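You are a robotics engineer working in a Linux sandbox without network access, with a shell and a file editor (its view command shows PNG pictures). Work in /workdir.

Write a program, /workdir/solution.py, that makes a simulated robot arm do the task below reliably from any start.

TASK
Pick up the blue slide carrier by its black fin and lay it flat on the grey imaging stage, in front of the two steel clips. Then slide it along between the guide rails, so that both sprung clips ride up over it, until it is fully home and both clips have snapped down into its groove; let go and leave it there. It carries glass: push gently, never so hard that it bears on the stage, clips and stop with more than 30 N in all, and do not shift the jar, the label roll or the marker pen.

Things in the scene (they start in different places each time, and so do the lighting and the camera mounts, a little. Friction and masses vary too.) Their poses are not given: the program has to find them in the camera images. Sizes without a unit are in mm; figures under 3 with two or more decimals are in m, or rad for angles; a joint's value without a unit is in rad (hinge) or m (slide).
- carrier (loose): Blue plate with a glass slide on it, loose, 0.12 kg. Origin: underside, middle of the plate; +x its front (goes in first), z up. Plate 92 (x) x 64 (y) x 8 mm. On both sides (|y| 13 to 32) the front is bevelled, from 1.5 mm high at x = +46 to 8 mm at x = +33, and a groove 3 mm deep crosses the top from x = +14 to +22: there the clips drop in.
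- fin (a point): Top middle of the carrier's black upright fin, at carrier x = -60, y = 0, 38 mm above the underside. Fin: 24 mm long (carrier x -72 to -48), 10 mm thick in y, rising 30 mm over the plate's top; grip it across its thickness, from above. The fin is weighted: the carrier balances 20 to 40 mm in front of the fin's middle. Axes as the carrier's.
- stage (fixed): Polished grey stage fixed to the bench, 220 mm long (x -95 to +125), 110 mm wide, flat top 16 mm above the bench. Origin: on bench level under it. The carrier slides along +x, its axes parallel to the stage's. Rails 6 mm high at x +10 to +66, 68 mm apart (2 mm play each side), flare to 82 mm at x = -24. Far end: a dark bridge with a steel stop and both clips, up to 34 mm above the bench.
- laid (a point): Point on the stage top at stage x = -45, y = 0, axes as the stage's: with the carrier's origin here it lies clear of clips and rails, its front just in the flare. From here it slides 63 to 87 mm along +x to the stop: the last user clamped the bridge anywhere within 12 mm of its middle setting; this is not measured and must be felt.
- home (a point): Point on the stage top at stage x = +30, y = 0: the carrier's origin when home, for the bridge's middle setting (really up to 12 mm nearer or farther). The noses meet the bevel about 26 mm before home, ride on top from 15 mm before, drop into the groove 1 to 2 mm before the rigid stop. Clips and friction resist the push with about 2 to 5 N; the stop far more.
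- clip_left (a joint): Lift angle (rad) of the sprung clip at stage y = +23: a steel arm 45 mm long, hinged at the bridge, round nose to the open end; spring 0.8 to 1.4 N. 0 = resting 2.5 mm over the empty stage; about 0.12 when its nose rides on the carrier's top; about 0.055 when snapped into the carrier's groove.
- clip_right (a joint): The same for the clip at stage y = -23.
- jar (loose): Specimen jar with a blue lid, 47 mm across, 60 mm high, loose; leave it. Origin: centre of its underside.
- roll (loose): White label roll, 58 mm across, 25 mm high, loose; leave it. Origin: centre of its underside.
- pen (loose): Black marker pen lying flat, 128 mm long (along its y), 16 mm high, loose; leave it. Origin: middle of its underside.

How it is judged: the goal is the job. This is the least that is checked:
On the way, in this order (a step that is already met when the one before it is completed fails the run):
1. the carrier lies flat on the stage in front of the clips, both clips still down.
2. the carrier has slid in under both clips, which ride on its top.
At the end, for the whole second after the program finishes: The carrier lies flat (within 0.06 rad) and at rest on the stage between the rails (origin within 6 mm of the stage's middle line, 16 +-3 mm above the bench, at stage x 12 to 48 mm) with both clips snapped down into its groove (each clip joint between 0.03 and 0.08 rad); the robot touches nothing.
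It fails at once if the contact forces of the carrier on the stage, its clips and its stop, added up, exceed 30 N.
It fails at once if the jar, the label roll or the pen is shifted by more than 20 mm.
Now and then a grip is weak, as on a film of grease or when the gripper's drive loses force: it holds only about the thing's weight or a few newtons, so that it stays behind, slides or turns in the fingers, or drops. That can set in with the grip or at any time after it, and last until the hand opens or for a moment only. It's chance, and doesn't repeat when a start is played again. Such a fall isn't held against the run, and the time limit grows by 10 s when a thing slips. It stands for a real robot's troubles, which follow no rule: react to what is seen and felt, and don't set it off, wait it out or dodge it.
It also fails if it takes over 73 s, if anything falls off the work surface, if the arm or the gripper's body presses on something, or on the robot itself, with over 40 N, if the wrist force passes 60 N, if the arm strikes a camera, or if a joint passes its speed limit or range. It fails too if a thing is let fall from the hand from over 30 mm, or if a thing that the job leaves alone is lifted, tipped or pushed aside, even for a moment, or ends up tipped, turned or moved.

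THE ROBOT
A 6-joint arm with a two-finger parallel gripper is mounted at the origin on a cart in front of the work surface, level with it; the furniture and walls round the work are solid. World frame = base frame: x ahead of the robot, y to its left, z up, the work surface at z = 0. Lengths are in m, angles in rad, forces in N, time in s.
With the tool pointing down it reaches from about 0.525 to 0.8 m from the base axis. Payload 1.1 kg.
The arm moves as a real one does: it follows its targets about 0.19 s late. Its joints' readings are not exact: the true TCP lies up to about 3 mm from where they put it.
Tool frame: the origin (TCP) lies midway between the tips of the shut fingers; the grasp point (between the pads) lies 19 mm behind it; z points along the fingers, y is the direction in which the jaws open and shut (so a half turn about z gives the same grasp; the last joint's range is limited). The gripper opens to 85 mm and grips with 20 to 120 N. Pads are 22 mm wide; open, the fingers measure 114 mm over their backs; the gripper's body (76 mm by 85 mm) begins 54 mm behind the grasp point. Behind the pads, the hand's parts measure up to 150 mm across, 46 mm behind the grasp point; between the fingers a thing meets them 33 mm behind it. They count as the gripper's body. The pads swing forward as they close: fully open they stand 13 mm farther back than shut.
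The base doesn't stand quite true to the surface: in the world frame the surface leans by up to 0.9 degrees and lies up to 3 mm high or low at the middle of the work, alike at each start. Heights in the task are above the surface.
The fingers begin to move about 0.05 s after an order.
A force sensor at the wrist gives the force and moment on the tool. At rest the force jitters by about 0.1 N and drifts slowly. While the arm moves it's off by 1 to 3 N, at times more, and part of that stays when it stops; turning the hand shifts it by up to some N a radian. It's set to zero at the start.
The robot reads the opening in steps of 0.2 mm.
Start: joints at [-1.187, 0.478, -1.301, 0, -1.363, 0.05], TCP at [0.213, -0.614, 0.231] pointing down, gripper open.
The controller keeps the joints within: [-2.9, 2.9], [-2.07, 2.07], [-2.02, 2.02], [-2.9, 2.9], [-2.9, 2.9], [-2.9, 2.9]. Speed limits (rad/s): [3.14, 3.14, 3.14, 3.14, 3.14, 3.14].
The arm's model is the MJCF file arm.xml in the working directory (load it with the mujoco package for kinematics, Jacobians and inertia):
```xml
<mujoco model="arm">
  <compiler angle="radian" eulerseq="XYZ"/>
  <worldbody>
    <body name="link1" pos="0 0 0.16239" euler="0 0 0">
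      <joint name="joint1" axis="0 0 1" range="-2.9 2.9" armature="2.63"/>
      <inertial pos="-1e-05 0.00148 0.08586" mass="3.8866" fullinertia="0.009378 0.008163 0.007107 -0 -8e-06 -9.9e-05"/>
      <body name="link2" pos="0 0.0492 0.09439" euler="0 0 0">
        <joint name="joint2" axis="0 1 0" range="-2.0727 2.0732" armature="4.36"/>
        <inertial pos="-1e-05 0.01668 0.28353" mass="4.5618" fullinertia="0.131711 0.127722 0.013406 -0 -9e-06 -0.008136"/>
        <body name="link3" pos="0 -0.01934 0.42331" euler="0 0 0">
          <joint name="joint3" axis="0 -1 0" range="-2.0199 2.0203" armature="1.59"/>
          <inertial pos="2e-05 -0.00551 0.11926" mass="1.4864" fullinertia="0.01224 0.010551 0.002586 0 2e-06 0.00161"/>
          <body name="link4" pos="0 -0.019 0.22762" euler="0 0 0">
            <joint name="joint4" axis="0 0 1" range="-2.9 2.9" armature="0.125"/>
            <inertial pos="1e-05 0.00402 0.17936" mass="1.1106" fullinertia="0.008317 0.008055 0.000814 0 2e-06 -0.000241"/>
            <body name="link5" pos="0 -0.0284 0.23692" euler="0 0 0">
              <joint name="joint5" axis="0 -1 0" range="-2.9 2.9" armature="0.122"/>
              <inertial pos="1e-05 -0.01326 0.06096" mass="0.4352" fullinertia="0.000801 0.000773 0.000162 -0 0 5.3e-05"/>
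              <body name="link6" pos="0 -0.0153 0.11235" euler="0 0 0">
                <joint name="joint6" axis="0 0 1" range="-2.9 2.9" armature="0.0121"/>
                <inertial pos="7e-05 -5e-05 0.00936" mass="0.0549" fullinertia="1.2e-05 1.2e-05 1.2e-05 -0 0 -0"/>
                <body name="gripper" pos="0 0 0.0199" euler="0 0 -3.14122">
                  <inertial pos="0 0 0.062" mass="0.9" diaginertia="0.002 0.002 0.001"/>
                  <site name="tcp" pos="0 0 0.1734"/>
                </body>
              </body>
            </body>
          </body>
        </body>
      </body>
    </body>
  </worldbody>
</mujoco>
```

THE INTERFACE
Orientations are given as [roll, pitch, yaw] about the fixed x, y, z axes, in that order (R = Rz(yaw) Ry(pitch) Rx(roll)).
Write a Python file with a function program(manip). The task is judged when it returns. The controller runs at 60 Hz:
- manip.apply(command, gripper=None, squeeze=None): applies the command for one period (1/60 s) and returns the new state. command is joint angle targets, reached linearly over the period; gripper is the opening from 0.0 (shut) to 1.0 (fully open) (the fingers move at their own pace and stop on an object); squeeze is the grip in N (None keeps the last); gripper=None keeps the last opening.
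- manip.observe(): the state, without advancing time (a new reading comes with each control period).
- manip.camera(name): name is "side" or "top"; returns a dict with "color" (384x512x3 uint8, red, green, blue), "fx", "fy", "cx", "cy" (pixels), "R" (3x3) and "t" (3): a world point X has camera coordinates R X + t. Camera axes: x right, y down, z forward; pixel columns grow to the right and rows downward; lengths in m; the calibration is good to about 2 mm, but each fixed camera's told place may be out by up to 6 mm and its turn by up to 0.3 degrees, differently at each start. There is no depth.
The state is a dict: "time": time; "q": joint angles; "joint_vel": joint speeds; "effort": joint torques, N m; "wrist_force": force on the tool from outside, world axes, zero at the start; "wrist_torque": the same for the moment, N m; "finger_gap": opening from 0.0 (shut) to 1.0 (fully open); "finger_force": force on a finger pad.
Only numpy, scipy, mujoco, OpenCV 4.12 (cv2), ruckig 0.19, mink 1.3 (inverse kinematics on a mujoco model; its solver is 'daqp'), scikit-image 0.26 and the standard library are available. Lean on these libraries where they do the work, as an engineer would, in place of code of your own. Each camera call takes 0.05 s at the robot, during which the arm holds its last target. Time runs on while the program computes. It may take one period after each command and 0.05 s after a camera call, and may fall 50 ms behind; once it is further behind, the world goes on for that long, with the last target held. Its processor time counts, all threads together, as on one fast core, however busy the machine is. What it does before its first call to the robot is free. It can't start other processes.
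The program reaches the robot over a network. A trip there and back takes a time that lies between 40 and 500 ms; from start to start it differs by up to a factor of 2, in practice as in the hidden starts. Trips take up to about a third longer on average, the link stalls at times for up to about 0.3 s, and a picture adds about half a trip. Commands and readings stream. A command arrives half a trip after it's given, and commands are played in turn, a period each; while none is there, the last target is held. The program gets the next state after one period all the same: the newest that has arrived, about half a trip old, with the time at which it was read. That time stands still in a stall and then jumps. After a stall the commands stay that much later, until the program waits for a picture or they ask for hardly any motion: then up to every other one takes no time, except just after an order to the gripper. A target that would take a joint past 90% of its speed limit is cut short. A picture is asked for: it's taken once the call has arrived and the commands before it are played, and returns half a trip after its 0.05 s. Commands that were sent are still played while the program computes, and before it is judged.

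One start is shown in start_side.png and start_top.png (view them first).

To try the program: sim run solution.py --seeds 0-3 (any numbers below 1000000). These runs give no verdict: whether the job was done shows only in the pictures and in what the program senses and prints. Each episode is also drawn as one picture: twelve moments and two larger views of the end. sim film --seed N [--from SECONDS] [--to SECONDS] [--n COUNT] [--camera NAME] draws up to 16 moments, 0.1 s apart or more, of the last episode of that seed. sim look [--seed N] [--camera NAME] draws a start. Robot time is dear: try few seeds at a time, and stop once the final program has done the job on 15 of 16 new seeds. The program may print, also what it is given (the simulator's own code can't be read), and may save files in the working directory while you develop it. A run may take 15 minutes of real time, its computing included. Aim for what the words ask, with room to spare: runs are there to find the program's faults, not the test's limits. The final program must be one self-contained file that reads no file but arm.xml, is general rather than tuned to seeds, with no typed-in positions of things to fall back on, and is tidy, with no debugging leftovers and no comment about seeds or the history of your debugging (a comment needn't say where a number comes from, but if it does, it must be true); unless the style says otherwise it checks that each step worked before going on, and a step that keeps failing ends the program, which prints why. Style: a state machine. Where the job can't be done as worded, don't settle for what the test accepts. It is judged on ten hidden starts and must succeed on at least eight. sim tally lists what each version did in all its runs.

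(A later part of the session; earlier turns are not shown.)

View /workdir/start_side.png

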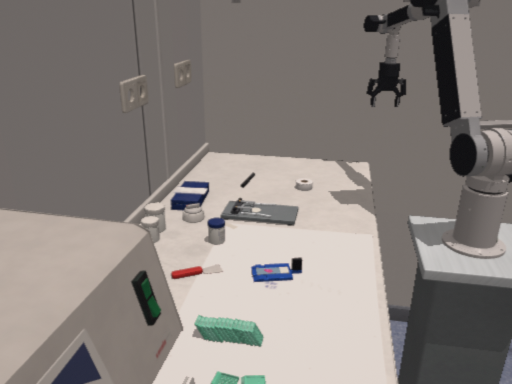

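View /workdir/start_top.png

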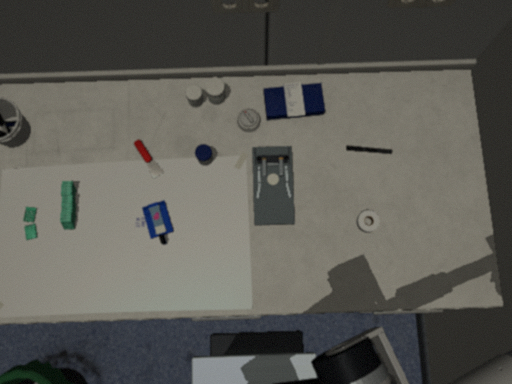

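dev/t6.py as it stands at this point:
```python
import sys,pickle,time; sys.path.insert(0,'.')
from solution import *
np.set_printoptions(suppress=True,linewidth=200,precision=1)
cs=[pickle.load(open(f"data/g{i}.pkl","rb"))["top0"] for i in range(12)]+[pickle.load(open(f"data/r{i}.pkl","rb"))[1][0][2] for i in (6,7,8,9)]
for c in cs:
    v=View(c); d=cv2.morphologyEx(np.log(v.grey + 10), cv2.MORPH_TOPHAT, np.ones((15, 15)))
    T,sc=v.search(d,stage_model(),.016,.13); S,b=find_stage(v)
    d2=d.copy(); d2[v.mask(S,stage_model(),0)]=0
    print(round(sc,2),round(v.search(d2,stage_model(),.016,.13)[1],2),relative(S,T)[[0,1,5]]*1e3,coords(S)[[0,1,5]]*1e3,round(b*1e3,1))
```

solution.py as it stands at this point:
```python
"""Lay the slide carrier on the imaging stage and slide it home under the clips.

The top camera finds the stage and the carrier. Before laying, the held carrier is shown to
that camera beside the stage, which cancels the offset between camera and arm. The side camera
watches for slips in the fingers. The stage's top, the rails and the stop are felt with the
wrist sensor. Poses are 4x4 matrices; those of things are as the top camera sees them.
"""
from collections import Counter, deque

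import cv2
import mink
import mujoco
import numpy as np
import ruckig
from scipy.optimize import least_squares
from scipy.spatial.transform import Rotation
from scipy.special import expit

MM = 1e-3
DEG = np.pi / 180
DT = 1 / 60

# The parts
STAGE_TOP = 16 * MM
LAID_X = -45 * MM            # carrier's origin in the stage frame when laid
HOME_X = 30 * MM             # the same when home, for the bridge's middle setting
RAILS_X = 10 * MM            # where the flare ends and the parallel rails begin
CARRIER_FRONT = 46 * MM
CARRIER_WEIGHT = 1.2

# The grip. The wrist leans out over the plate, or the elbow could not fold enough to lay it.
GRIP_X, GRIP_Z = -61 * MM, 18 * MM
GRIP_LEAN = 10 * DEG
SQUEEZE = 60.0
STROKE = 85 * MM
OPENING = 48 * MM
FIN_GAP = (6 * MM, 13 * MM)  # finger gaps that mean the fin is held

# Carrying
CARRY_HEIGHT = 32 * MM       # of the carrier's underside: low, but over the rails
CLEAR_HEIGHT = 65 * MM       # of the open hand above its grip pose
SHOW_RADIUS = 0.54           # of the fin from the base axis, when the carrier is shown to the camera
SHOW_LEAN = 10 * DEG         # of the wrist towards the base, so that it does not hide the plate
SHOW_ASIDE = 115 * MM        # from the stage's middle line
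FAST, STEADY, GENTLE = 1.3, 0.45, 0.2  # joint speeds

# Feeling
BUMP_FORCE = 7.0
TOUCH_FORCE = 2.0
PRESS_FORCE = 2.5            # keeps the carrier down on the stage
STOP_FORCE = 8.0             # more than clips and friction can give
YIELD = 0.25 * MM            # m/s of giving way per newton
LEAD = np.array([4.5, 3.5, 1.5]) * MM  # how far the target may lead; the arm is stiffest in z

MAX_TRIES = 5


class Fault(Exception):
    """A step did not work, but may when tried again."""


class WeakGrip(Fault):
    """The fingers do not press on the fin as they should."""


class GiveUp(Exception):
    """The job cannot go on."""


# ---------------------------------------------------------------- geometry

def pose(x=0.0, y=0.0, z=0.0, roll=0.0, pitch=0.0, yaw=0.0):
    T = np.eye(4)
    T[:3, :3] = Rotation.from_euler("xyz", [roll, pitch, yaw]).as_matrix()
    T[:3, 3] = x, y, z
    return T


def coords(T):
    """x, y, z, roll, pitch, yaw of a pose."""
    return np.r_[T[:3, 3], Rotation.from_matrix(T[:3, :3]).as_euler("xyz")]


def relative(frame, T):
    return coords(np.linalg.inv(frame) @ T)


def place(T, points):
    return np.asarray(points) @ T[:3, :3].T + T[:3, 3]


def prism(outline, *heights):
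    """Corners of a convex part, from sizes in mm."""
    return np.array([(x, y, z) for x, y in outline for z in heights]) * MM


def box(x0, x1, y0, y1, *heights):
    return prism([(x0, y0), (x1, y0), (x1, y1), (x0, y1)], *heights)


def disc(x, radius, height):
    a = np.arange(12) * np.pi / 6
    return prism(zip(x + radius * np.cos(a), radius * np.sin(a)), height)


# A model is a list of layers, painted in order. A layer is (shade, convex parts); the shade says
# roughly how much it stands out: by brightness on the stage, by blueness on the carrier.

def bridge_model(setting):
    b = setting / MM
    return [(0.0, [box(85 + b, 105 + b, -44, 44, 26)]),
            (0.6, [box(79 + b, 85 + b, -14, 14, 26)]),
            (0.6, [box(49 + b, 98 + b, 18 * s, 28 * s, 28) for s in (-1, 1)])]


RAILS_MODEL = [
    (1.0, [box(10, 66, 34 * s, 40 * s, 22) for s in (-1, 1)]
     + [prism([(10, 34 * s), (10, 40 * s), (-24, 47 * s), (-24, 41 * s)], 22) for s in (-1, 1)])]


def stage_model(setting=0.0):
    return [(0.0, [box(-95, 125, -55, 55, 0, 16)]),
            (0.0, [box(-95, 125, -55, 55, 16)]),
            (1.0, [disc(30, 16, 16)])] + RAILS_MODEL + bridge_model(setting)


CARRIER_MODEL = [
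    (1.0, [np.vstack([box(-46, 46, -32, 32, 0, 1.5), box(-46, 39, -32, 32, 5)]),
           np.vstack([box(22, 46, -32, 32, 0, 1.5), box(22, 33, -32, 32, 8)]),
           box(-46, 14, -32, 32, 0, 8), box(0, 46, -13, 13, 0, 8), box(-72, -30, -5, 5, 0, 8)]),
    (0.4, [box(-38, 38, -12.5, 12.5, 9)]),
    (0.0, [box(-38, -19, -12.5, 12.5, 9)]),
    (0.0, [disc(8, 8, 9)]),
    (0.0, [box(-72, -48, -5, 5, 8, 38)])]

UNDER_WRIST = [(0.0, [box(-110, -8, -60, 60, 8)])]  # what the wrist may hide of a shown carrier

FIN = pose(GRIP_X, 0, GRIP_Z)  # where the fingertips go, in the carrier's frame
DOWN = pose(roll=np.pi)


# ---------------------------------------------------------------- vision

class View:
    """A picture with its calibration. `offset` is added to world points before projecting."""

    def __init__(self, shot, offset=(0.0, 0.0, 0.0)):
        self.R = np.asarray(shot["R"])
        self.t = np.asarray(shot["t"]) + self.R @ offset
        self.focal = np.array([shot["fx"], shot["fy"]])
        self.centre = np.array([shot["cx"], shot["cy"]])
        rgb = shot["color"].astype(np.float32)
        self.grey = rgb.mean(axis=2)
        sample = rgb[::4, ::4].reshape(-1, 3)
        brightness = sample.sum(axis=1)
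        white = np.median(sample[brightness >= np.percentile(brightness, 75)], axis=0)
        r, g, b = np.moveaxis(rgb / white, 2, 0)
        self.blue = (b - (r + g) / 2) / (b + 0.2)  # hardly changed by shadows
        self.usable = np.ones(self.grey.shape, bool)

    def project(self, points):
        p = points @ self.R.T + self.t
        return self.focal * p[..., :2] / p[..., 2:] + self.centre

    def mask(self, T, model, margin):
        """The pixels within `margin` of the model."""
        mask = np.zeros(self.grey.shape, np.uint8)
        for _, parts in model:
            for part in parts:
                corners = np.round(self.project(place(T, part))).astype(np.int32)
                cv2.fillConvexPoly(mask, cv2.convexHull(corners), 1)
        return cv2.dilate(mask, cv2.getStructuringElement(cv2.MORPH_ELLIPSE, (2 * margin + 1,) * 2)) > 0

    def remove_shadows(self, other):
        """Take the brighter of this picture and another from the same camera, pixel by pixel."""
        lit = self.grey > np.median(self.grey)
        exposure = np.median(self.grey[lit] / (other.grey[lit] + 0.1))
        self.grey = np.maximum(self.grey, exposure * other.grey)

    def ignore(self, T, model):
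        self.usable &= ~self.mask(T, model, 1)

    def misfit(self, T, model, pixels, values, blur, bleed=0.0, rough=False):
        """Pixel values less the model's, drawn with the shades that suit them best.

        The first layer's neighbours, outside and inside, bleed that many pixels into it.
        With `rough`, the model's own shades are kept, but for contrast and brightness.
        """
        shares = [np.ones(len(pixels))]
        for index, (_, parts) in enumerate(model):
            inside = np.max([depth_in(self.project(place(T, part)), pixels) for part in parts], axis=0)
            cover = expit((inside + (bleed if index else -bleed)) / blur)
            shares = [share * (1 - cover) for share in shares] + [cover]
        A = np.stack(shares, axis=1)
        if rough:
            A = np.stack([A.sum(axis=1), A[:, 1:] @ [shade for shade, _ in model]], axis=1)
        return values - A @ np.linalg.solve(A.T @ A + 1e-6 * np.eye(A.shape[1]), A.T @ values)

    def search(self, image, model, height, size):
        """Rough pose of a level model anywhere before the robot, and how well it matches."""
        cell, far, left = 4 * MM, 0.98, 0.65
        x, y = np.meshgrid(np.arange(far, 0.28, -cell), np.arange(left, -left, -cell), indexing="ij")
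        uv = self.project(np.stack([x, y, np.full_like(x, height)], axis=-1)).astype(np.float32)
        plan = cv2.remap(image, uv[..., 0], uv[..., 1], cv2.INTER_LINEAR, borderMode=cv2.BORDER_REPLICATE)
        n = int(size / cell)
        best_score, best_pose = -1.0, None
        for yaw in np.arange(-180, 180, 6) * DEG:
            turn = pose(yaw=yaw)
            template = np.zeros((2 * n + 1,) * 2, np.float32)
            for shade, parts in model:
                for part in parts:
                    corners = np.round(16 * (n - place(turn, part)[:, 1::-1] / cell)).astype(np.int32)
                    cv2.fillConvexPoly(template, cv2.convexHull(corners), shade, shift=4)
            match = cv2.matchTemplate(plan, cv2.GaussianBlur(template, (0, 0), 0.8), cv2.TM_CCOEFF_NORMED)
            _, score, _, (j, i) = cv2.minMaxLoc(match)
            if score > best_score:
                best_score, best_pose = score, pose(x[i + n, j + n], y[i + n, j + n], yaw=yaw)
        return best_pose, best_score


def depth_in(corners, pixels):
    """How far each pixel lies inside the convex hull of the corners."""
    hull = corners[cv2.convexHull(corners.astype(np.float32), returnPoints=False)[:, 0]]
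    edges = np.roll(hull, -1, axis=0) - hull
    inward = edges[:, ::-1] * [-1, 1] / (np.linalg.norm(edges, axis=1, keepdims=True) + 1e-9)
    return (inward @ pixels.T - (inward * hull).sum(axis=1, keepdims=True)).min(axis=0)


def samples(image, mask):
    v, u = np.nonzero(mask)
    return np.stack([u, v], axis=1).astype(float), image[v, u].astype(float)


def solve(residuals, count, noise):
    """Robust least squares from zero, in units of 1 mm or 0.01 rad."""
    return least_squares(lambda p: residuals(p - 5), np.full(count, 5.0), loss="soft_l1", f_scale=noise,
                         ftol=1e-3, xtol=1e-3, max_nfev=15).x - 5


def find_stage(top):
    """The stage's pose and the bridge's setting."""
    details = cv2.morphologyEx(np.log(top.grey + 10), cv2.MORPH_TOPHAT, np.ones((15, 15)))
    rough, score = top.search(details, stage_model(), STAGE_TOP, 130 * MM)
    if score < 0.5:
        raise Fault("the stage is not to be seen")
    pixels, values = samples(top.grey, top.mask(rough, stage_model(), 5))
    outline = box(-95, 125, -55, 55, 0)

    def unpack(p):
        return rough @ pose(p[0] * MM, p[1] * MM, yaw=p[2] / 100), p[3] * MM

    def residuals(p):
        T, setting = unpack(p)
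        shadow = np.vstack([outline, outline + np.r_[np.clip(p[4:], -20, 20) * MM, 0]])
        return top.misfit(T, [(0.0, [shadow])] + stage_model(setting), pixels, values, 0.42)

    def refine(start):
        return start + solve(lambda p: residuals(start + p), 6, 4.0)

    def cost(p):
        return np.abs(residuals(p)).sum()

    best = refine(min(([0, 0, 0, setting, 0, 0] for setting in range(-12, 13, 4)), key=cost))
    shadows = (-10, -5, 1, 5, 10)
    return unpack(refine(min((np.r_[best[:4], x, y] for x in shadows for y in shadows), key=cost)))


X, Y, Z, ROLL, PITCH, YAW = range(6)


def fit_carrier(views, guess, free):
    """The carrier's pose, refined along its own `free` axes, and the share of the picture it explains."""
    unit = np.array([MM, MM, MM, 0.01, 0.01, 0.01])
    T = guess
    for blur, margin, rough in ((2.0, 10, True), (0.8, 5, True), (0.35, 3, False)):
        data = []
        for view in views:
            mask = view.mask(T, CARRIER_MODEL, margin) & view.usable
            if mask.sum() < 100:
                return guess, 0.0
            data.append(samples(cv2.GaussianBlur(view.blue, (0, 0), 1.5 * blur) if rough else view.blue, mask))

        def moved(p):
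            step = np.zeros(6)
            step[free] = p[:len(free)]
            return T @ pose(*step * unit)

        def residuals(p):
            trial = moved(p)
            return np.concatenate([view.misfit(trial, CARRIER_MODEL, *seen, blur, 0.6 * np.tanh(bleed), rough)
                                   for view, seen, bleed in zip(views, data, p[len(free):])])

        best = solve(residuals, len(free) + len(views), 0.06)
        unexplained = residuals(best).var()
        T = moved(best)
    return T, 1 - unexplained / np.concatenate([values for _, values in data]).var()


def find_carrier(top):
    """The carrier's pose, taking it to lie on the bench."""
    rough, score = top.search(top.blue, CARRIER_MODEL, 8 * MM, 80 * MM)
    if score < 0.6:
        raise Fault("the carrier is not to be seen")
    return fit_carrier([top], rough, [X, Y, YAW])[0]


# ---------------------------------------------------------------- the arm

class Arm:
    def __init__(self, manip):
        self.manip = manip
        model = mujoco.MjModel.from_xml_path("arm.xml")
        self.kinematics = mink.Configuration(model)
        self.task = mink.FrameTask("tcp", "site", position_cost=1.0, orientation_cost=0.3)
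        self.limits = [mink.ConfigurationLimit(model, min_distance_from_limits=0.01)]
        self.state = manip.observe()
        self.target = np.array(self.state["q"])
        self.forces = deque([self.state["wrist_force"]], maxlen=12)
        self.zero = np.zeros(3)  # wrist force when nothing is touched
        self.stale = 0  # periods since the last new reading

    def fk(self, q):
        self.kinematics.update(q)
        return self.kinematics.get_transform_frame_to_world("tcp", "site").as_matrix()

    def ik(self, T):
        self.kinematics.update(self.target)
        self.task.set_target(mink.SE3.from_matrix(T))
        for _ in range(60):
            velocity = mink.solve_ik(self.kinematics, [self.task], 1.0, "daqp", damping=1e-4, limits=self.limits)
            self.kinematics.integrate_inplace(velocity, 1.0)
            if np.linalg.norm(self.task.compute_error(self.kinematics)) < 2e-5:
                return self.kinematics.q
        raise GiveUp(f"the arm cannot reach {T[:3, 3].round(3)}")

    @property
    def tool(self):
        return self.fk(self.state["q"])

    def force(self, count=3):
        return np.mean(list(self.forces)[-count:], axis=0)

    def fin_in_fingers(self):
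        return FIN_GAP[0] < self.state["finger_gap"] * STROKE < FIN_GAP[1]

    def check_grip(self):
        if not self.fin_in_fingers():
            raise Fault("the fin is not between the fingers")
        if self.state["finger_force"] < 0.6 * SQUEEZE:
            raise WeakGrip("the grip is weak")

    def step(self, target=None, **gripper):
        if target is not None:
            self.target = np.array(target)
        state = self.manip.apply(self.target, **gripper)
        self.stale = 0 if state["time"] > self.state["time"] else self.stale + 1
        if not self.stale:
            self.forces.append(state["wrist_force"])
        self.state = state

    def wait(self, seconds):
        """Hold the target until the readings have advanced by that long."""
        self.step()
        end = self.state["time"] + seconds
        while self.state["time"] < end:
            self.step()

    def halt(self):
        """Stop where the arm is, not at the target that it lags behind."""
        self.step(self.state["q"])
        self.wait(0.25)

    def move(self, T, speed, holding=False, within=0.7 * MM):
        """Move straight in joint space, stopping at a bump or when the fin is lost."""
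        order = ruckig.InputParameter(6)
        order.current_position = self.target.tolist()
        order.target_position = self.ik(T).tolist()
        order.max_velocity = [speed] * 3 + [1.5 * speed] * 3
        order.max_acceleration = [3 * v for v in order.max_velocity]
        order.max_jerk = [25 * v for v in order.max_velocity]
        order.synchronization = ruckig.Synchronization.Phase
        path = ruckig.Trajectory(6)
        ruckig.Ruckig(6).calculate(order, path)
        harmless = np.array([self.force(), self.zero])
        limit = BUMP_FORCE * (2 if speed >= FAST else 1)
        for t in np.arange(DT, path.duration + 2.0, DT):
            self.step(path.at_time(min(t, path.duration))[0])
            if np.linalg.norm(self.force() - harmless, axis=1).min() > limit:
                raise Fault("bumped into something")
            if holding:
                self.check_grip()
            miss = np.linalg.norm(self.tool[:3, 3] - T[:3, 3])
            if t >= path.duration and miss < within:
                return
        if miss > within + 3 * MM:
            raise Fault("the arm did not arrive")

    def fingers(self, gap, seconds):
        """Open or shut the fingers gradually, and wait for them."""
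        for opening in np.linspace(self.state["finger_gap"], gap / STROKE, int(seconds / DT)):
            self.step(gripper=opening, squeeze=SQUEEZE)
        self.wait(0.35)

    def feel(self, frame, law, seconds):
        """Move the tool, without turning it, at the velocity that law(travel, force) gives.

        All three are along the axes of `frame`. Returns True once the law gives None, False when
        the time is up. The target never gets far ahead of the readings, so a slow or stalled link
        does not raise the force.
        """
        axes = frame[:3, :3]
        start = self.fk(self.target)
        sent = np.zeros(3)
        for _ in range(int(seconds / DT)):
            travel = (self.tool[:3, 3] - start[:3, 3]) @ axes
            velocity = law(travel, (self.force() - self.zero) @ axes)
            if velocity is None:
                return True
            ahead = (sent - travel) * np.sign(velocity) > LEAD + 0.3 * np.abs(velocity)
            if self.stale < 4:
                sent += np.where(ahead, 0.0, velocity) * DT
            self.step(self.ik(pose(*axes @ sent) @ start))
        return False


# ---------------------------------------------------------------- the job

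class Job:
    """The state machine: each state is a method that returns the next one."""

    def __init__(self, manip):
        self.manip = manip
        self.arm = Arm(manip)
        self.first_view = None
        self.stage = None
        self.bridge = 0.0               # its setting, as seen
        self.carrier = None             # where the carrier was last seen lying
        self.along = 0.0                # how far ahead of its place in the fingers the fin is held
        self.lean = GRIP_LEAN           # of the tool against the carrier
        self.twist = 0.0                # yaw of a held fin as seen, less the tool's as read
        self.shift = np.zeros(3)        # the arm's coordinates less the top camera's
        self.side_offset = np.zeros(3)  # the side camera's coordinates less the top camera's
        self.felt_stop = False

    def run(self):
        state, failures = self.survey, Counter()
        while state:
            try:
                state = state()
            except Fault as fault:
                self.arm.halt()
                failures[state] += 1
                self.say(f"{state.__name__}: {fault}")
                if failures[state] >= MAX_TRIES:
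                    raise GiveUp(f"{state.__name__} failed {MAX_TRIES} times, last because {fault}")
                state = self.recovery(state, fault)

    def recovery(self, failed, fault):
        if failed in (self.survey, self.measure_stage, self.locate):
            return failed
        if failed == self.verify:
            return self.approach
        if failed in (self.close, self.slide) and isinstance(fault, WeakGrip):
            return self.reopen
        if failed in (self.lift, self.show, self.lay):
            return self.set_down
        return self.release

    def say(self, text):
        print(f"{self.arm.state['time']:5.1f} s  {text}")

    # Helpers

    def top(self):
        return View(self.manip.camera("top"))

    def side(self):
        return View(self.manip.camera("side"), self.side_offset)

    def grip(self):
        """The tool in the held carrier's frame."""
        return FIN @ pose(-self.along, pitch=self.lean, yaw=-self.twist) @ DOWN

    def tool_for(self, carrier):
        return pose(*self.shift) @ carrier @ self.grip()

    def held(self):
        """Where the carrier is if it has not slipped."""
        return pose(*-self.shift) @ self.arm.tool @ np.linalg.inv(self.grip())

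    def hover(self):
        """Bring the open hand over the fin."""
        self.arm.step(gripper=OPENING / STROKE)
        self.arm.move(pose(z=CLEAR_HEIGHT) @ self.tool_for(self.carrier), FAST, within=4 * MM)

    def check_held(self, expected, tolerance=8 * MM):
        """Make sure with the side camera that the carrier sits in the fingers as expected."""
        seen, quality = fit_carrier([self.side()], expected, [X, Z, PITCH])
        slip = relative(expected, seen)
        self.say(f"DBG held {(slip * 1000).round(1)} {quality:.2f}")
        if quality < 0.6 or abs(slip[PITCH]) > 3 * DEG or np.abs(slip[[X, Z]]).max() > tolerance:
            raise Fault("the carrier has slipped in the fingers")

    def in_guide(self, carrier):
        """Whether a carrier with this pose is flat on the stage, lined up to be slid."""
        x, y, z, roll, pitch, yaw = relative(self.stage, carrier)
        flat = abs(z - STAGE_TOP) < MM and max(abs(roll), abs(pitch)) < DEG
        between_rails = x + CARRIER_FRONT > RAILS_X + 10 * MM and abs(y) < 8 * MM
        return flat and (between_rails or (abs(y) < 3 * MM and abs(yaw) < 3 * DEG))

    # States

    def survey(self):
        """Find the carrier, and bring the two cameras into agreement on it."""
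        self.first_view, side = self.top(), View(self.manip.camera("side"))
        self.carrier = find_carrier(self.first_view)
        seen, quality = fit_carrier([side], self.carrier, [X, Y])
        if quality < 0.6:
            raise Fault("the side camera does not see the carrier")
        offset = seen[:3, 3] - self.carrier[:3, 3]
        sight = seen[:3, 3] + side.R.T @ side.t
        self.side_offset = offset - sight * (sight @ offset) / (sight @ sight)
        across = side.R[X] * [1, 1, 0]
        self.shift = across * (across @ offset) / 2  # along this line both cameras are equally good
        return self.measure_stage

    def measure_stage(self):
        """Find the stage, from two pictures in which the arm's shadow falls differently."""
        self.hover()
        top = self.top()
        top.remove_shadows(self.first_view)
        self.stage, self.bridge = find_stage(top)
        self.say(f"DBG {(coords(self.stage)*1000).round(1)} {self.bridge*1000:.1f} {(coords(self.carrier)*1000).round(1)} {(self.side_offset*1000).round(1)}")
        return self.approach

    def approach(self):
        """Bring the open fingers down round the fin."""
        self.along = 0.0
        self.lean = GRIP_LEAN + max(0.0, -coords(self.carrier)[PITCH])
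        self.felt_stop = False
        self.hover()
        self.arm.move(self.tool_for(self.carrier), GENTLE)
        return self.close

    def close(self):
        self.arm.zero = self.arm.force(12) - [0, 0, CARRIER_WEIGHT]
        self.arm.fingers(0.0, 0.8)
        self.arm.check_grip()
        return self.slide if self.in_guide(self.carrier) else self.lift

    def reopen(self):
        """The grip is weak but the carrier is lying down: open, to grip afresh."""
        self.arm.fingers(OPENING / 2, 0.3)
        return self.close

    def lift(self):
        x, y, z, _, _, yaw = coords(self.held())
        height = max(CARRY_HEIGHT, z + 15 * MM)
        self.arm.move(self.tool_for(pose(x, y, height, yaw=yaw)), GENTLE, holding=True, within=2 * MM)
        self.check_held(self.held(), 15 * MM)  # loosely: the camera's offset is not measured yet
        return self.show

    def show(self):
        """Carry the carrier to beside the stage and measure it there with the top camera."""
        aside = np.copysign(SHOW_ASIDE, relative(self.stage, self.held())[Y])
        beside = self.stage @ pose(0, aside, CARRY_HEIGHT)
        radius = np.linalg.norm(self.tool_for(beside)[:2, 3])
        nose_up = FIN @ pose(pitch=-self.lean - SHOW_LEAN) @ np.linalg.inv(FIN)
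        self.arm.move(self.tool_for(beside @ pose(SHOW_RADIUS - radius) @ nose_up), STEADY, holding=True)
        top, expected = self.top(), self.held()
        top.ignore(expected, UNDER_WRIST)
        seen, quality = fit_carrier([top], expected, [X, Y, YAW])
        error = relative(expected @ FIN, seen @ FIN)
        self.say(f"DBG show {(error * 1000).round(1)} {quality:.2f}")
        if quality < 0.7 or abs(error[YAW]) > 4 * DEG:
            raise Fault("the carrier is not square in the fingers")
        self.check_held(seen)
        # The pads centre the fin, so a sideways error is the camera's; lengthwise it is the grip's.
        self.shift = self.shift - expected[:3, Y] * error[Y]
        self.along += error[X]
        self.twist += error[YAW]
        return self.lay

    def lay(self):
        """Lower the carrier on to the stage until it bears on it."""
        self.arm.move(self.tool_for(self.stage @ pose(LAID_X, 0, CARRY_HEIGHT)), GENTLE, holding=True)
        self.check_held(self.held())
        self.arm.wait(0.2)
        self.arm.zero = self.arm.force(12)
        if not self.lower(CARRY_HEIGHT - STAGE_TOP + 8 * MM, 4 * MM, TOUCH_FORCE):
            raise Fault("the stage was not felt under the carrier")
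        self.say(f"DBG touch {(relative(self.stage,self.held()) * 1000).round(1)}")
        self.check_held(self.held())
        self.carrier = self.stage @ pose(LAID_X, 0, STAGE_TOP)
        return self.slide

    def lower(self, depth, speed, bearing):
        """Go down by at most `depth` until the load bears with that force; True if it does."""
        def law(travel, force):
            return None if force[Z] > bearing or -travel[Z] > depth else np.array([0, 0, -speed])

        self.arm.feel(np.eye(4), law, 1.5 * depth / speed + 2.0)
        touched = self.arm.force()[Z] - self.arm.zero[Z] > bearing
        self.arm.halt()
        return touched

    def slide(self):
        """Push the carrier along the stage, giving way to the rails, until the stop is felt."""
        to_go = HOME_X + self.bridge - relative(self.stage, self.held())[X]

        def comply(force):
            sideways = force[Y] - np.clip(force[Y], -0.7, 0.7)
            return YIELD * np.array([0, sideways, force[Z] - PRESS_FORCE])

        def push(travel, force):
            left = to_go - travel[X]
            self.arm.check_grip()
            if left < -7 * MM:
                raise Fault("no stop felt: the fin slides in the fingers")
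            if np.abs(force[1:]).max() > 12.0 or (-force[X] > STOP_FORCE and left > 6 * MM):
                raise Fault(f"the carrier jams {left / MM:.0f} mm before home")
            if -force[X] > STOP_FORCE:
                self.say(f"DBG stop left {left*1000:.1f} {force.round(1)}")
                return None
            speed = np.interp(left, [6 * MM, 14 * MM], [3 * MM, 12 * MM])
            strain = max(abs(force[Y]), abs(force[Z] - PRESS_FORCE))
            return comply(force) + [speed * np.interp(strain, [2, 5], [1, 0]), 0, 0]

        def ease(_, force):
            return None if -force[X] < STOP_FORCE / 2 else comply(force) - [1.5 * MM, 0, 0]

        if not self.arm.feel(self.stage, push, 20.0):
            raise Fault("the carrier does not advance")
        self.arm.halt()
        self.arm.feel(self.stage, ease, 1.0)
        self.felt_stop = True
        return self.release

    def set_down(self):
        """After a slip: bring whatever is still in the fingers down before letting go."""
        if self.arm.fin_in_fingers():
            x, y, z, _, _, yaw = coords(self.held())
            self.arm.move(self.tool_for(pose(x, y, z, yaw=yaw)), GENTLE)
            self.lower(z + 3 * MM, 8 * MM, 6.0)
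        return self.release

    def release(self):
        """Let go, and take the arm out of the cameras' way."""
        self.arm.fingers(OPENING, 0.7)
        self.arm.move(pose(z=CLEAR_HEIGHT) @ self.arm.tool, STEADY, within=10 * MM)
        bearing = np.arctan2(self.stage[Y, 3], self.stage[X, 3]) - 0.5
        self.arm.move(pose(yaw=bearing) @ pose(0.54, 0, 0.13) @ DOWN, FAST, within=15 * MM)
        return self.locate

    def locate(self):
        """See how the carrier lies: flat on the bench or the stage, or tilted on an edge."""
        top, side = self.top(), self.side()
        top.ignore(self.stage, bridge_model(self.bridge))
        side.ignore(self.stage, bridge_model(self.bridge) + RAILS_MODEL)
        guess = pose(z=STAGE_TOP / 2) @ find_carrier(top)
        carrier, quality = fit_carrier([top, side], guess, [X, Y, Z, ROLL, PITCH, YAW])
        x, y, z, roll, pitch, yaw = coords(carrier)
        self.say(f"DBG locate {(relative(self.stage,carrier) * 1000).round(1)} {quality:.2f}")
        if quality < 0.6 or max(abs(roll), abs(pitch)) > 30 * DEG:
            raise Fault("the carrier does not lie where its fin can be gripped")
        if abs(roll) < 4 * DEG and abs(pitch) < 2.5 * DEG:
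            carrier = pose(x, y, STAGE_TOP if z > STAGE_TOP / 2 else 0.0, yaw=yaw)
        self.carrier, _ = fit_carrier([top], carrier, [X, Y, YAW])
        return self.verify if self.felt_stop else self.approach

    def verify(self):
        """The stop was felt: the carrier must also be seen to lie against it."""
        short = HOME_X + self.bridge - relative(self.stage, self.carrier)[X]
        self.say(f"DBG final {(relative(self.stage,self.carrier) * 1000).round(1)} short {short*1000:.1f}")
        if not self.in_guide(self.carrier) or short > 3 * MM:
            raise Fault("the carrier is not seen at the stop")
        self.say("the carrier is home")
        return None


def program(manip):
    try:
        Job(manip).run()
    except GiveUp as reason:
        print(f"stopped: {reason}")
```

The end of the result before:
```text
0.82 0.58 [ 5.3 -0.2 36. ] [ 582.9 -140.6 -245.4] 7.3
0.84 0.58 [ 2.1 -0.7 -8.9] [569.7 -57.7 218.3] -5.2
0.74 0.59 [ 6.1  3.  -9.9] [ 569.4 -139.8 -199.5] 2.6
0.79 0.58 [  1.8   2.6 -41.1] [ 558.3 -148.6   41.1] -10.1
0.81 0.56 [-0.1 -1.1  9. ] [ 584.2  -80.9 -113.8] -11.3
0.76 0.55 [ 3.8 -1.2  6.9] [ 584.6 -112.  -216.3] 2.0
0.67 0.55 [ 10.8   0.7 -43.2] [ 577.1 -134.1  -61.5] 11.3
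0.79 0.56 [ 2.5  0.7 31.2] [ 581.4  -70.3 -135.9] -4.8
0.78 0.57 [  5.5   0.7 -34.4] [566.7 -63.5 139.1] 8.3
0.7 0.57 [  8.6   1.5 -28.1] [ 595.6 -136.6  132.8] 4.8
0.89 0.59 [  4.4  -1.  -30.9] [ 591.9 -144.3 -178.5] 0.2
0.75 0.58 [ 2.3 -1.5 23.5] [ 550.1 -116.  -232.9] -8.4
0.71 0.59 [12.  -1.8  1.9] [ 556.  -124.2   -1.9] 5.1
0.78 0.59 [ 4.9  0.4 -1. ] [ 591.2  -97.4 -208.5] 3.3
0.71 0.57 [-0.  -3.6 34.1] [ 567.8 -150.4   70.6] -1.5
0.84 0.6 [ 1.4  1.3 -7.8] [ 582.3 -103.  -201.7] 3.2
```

```bash
cd /workdir; python3 - <<'E'
s=open('solution.py').read()
def rep(a,b):
    global s
    assert a in s,a
    s=s.replace(a,b)
a=s.index("    def search("); b=s.index("def depth_in")
s=s[:a]+'''    def search(self, cues, height, size):
        """Rough pose of a level thing anywhere before the robot, and how well it matches.

        Each cue is an image and a model of what stands out in it.
        """
        cell, far, left = 4 * MM, 0.98, 0.65
        x, y = np.meshgrid(np.arange(far, 0.28, -cell), np.arange(left, -left, -cell), indexing="ij")
        uv = self.project(np.stack([x, y, np.full_like(x, height)], axis=-1)).astype(np.float32)
        plans = [cv2.remap(image, uv, None, cv2.INTER_LINEAR, borderMode=cv2.BORDER_REPLICATE) for image, _ in cues]
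        n = int(size / cell)

        def match(plan, model, turn):
            template = np.zeros((2 * n + 1,) * 2, np.float32)
            for shade, parts in model:
                for part in parts:
                    corners = np.round(16 * (n - place(turn, part)[:, 1::-1] / cell)).astype(np.int32)
                    cv2.fillConvexPoly(template, cv2.convexHull(corners), shade, shift=4)
            return cv2.matchTemplate(plan, cv2.GaussianBlur(template, (0, 0), 0.8), cv2.TM_CCOEFF_NORMED)

        best_score, best_pose = -1.0, None
        for yaw in np.arange(-180, 180, 5) * DEG:
            scores = np.mean([match(plan, model, pose(yaw=yaw)) for plan, (_, model) in zip(plans, cues)], axis=0)
            _, score, _, (j, i) = cv2.minMaxLoc(scores)
            if score > best_score:
                best_score, best_pose = score, pose(x[i + n, j + n], y[i + n, j + n], yaw=yaw)
        return best_pose, best_score


'''+s[b:]
a=s.index("def find_stage"); b=s.index("X, Y, Z, ROLL")
s=s[:a]+'''def find_stage(top):
    """The stage's pose and the bridge's setting."""
    darkness = -np.log(top.grey + 10)
    details = cv2.morphologyEx(darkness, cv2.MORPH_BLACKHAT, np.ones((15, 15)))
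    rough, score = top.search([(darkness, PLATE_MODEL), (details, DISC_MODEL + RAILS_MODEL)], STAGE_TOP, 130 * MM)
    if score < 0.5:
        raise Fault("the stage is not to be seen")
    middle = samples(top.grey, top.mask(rough, [(1.0, [box(-35, 50, -46, 46, 16)])], 0))
    whole = samples(top.grey, top.mask(rough, PLATE_MODEL, 5))
    outline = box(-95, 125, -55, 55, 0)

    def stage_at(p):
        return rough @ pose(p[0] * MM, p[1] * MM, yaw=p[2] / 100)

    def residuals(p):
        """For p = x, y, yaw, the bridge's setting, and the x and y of the stage's shadow."""
        shadow = np.vstack([outline, outline + np.r_[np.clip(p[4:], -20, 20) * MM, 0]])
        model = [(1.0, [shadow])] + PLATE_MODEL + DISC_MODEL + RAILS_MODEL + bridge_model(p[3] * MM)
        return top.misfit(stage_at(p), model, *whole, 0.42)

    def cost(p):
        return np.abs(residuals(p)).sum()

    # The disc and the rails come first: unlike the outline, they cannot be mixed up with the shadow.
    start = solve(lambda p: top.misfit(stage_at(p), DISC_MODEL + RAILS_MODEL, *middle, 0.42), 3, 4.0)
    start = min((np.r_[start, setting] for setting in range(-12, 13, 4)), key=lambda p: cost(np.r_[p, 0, 0]))
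    start = min((np.r_[start, x, y] for x in range(-14, 17, 5) for y in range(-14, 17, 5)), key=cost)
    best = start + solve(lambda p: residuals(start + p), 6, 4.0)
    return stage_at(best), best[3] * MM


'''+s[b:]
rep("top.search(top.blue, CARRIER_MODEL, 8 * MM","top.search([(top.blue, CARRIER_MODEL)], 8 * MM")
a=s.index("# A model is"); b=s.index("CARRIER_MODEL = [")
s=s[:a]+'''# A model is a list of layers, painted in order. A layer is (shade, convex parts), the shade saying
# roughly how much it stands out.

PLATE_MODEL = [(1.0, [box(-95, 125, -55, 55, 0, 16)]), (1.0, [box(-95, 125, -55, 55, 16)])]
DISC_MODEL = [(1.0, [disc(30, 16, 16)])]
RAILS_MODEL = [
    (1.0, [box(10, 66, 34 * s, 40 * s, 22) for s in (-1, 1)]
     + [prism([(10, 34 * s), (10, 40 * s), (-24, 47 * s), (-24, 41 * s)], 22) for s in (-1, 1)])]


def bridge_model(setting):
    """The bridge, the stop and the clips."""
    b = setting / MM
    return [(1.0, [box(85 + b, 105 + b, -44, 44, 26)]),
            (1.0, [box(79 + b, 85 + b, -14, 14, 26)]),
            (1.0, [box(49 + b, 98 + b, 18 * s, 28 * s, 28) for s in (-1, 1)])]


# The plate, the glass, its label, the specimen and the fin, by their blueness
'''+s[b:]
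rep("X, Y, Z, ROLL, PITCH, YAW = range(6)\n\n\n","")
rep("DT = 1 / 60\n","DT = 1 / 60\nX, Y, Z, ROLL, PITCH, YAW = range(6)\n")
open('solution.py','w').write(s)
E
cat > dev/t6.py <<'E'
import sys,pickle,time; sys.path.insert(0,'.')
from solution import *
np.set_printoptions(suppress=True,linewidth=200,precision=1)
cs=[pickle.load(open(f"data/g{i}.pkl","rb"))["top0"] for i in range(12)]+[pickle.load(open(f"data/r{i}.pkl","rb"))[1][0][2] for i in (6,7,8,9)]
o=View.search
def sp(s,cues,*a):
    global R; R=o(s,cues,*a); return R
View.search=sp
for c in cs:
    v=View(c); t=time.time(); S,b=find_stage(v); t=time.time()-t; T,sc=R
    m=v.mask(S,PLATE_MODEL,6); v.grey[m]=np.median(v.grey[v.mask(S,PLATE_MODEL,20)&~m])
    try: find_stage(v)
    except Fault: pass
    print(round(sc,2),round(R[1],2),relative(S,T)[[0,1,5]]*1e3,coords(S)[[0,1,5]]*1e3,round(b*1e3,1),round(t,2))
E
OMP_NUM_THREADS=1 python3 dev/t6.py
```

```text
0.75 0.48 [  1.4  -1.1 -16.3] [ 583.  -140.6 -245.5] 7.4 0.32
0.78 0.49 [ 2.1 -0.7 43.5] [569.8 -57.7 218.3] -5.2 0.31
0.67 0.5 [ 2.2 -1.5 31.9] [ 570.1 -136.1 -206.5] 2.3 0.29
0.75 0.49 [ 1.7 -1.5 46.2] [ 558.2 -148.6   41. ] -10.2 0.28
0.74 0.47 [-0.1 -1.3 27.6] [ 584.2  -80.7 -114.8] -11.3 0.29
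0.64 0.47 [ 3.7 -1.2 41.7] [ 584.6 -112.  -216.2] 1.9 0.28
0.62 0.48 [ -1.5   0.  -26. ] [ 577.4 -134.1  -61.3] 10.8 0.28
0.74 0.47 [  2.5   0.6 -38.5] [ 581.4  -70.2 -136. ] -4.7 0.27
0.71 0.47 [ 1.  -2.7 35.4] [566.7 -63.5 139.1] 8.3 0.29
0.63 0.48 [-0.1 -1.4 41.7] [ 595.9 -136.6  132.8] 4.6 0.28
0.81 0.5 [ 4.4 -1.   4. ] [ 591.9 -144.3 -178.6] 0.2 0.28
0.71 0.49 [  1.4   2.4 -28.9] [ 550.1 -116.  -232.9] -8.3 0.27
0.6 0.43 [-29.6  -4.7 166.5] [  594.4  -122.9 -3133.6] 11.9 0.32
0.73 0.48 [ 0.9 -0.4 33.9] [ 591.2  -97.4 -208.5] 3.4 0.27
0.63 0.46 [ 4.3 -0.2 17.9] [ 567.7 -150.1   69.4] -1.5 0.26
0.71 0.5 [  1.5   1.3 -60.2] [ 582.3 -103.  -201.6] 3.4 0.27
```

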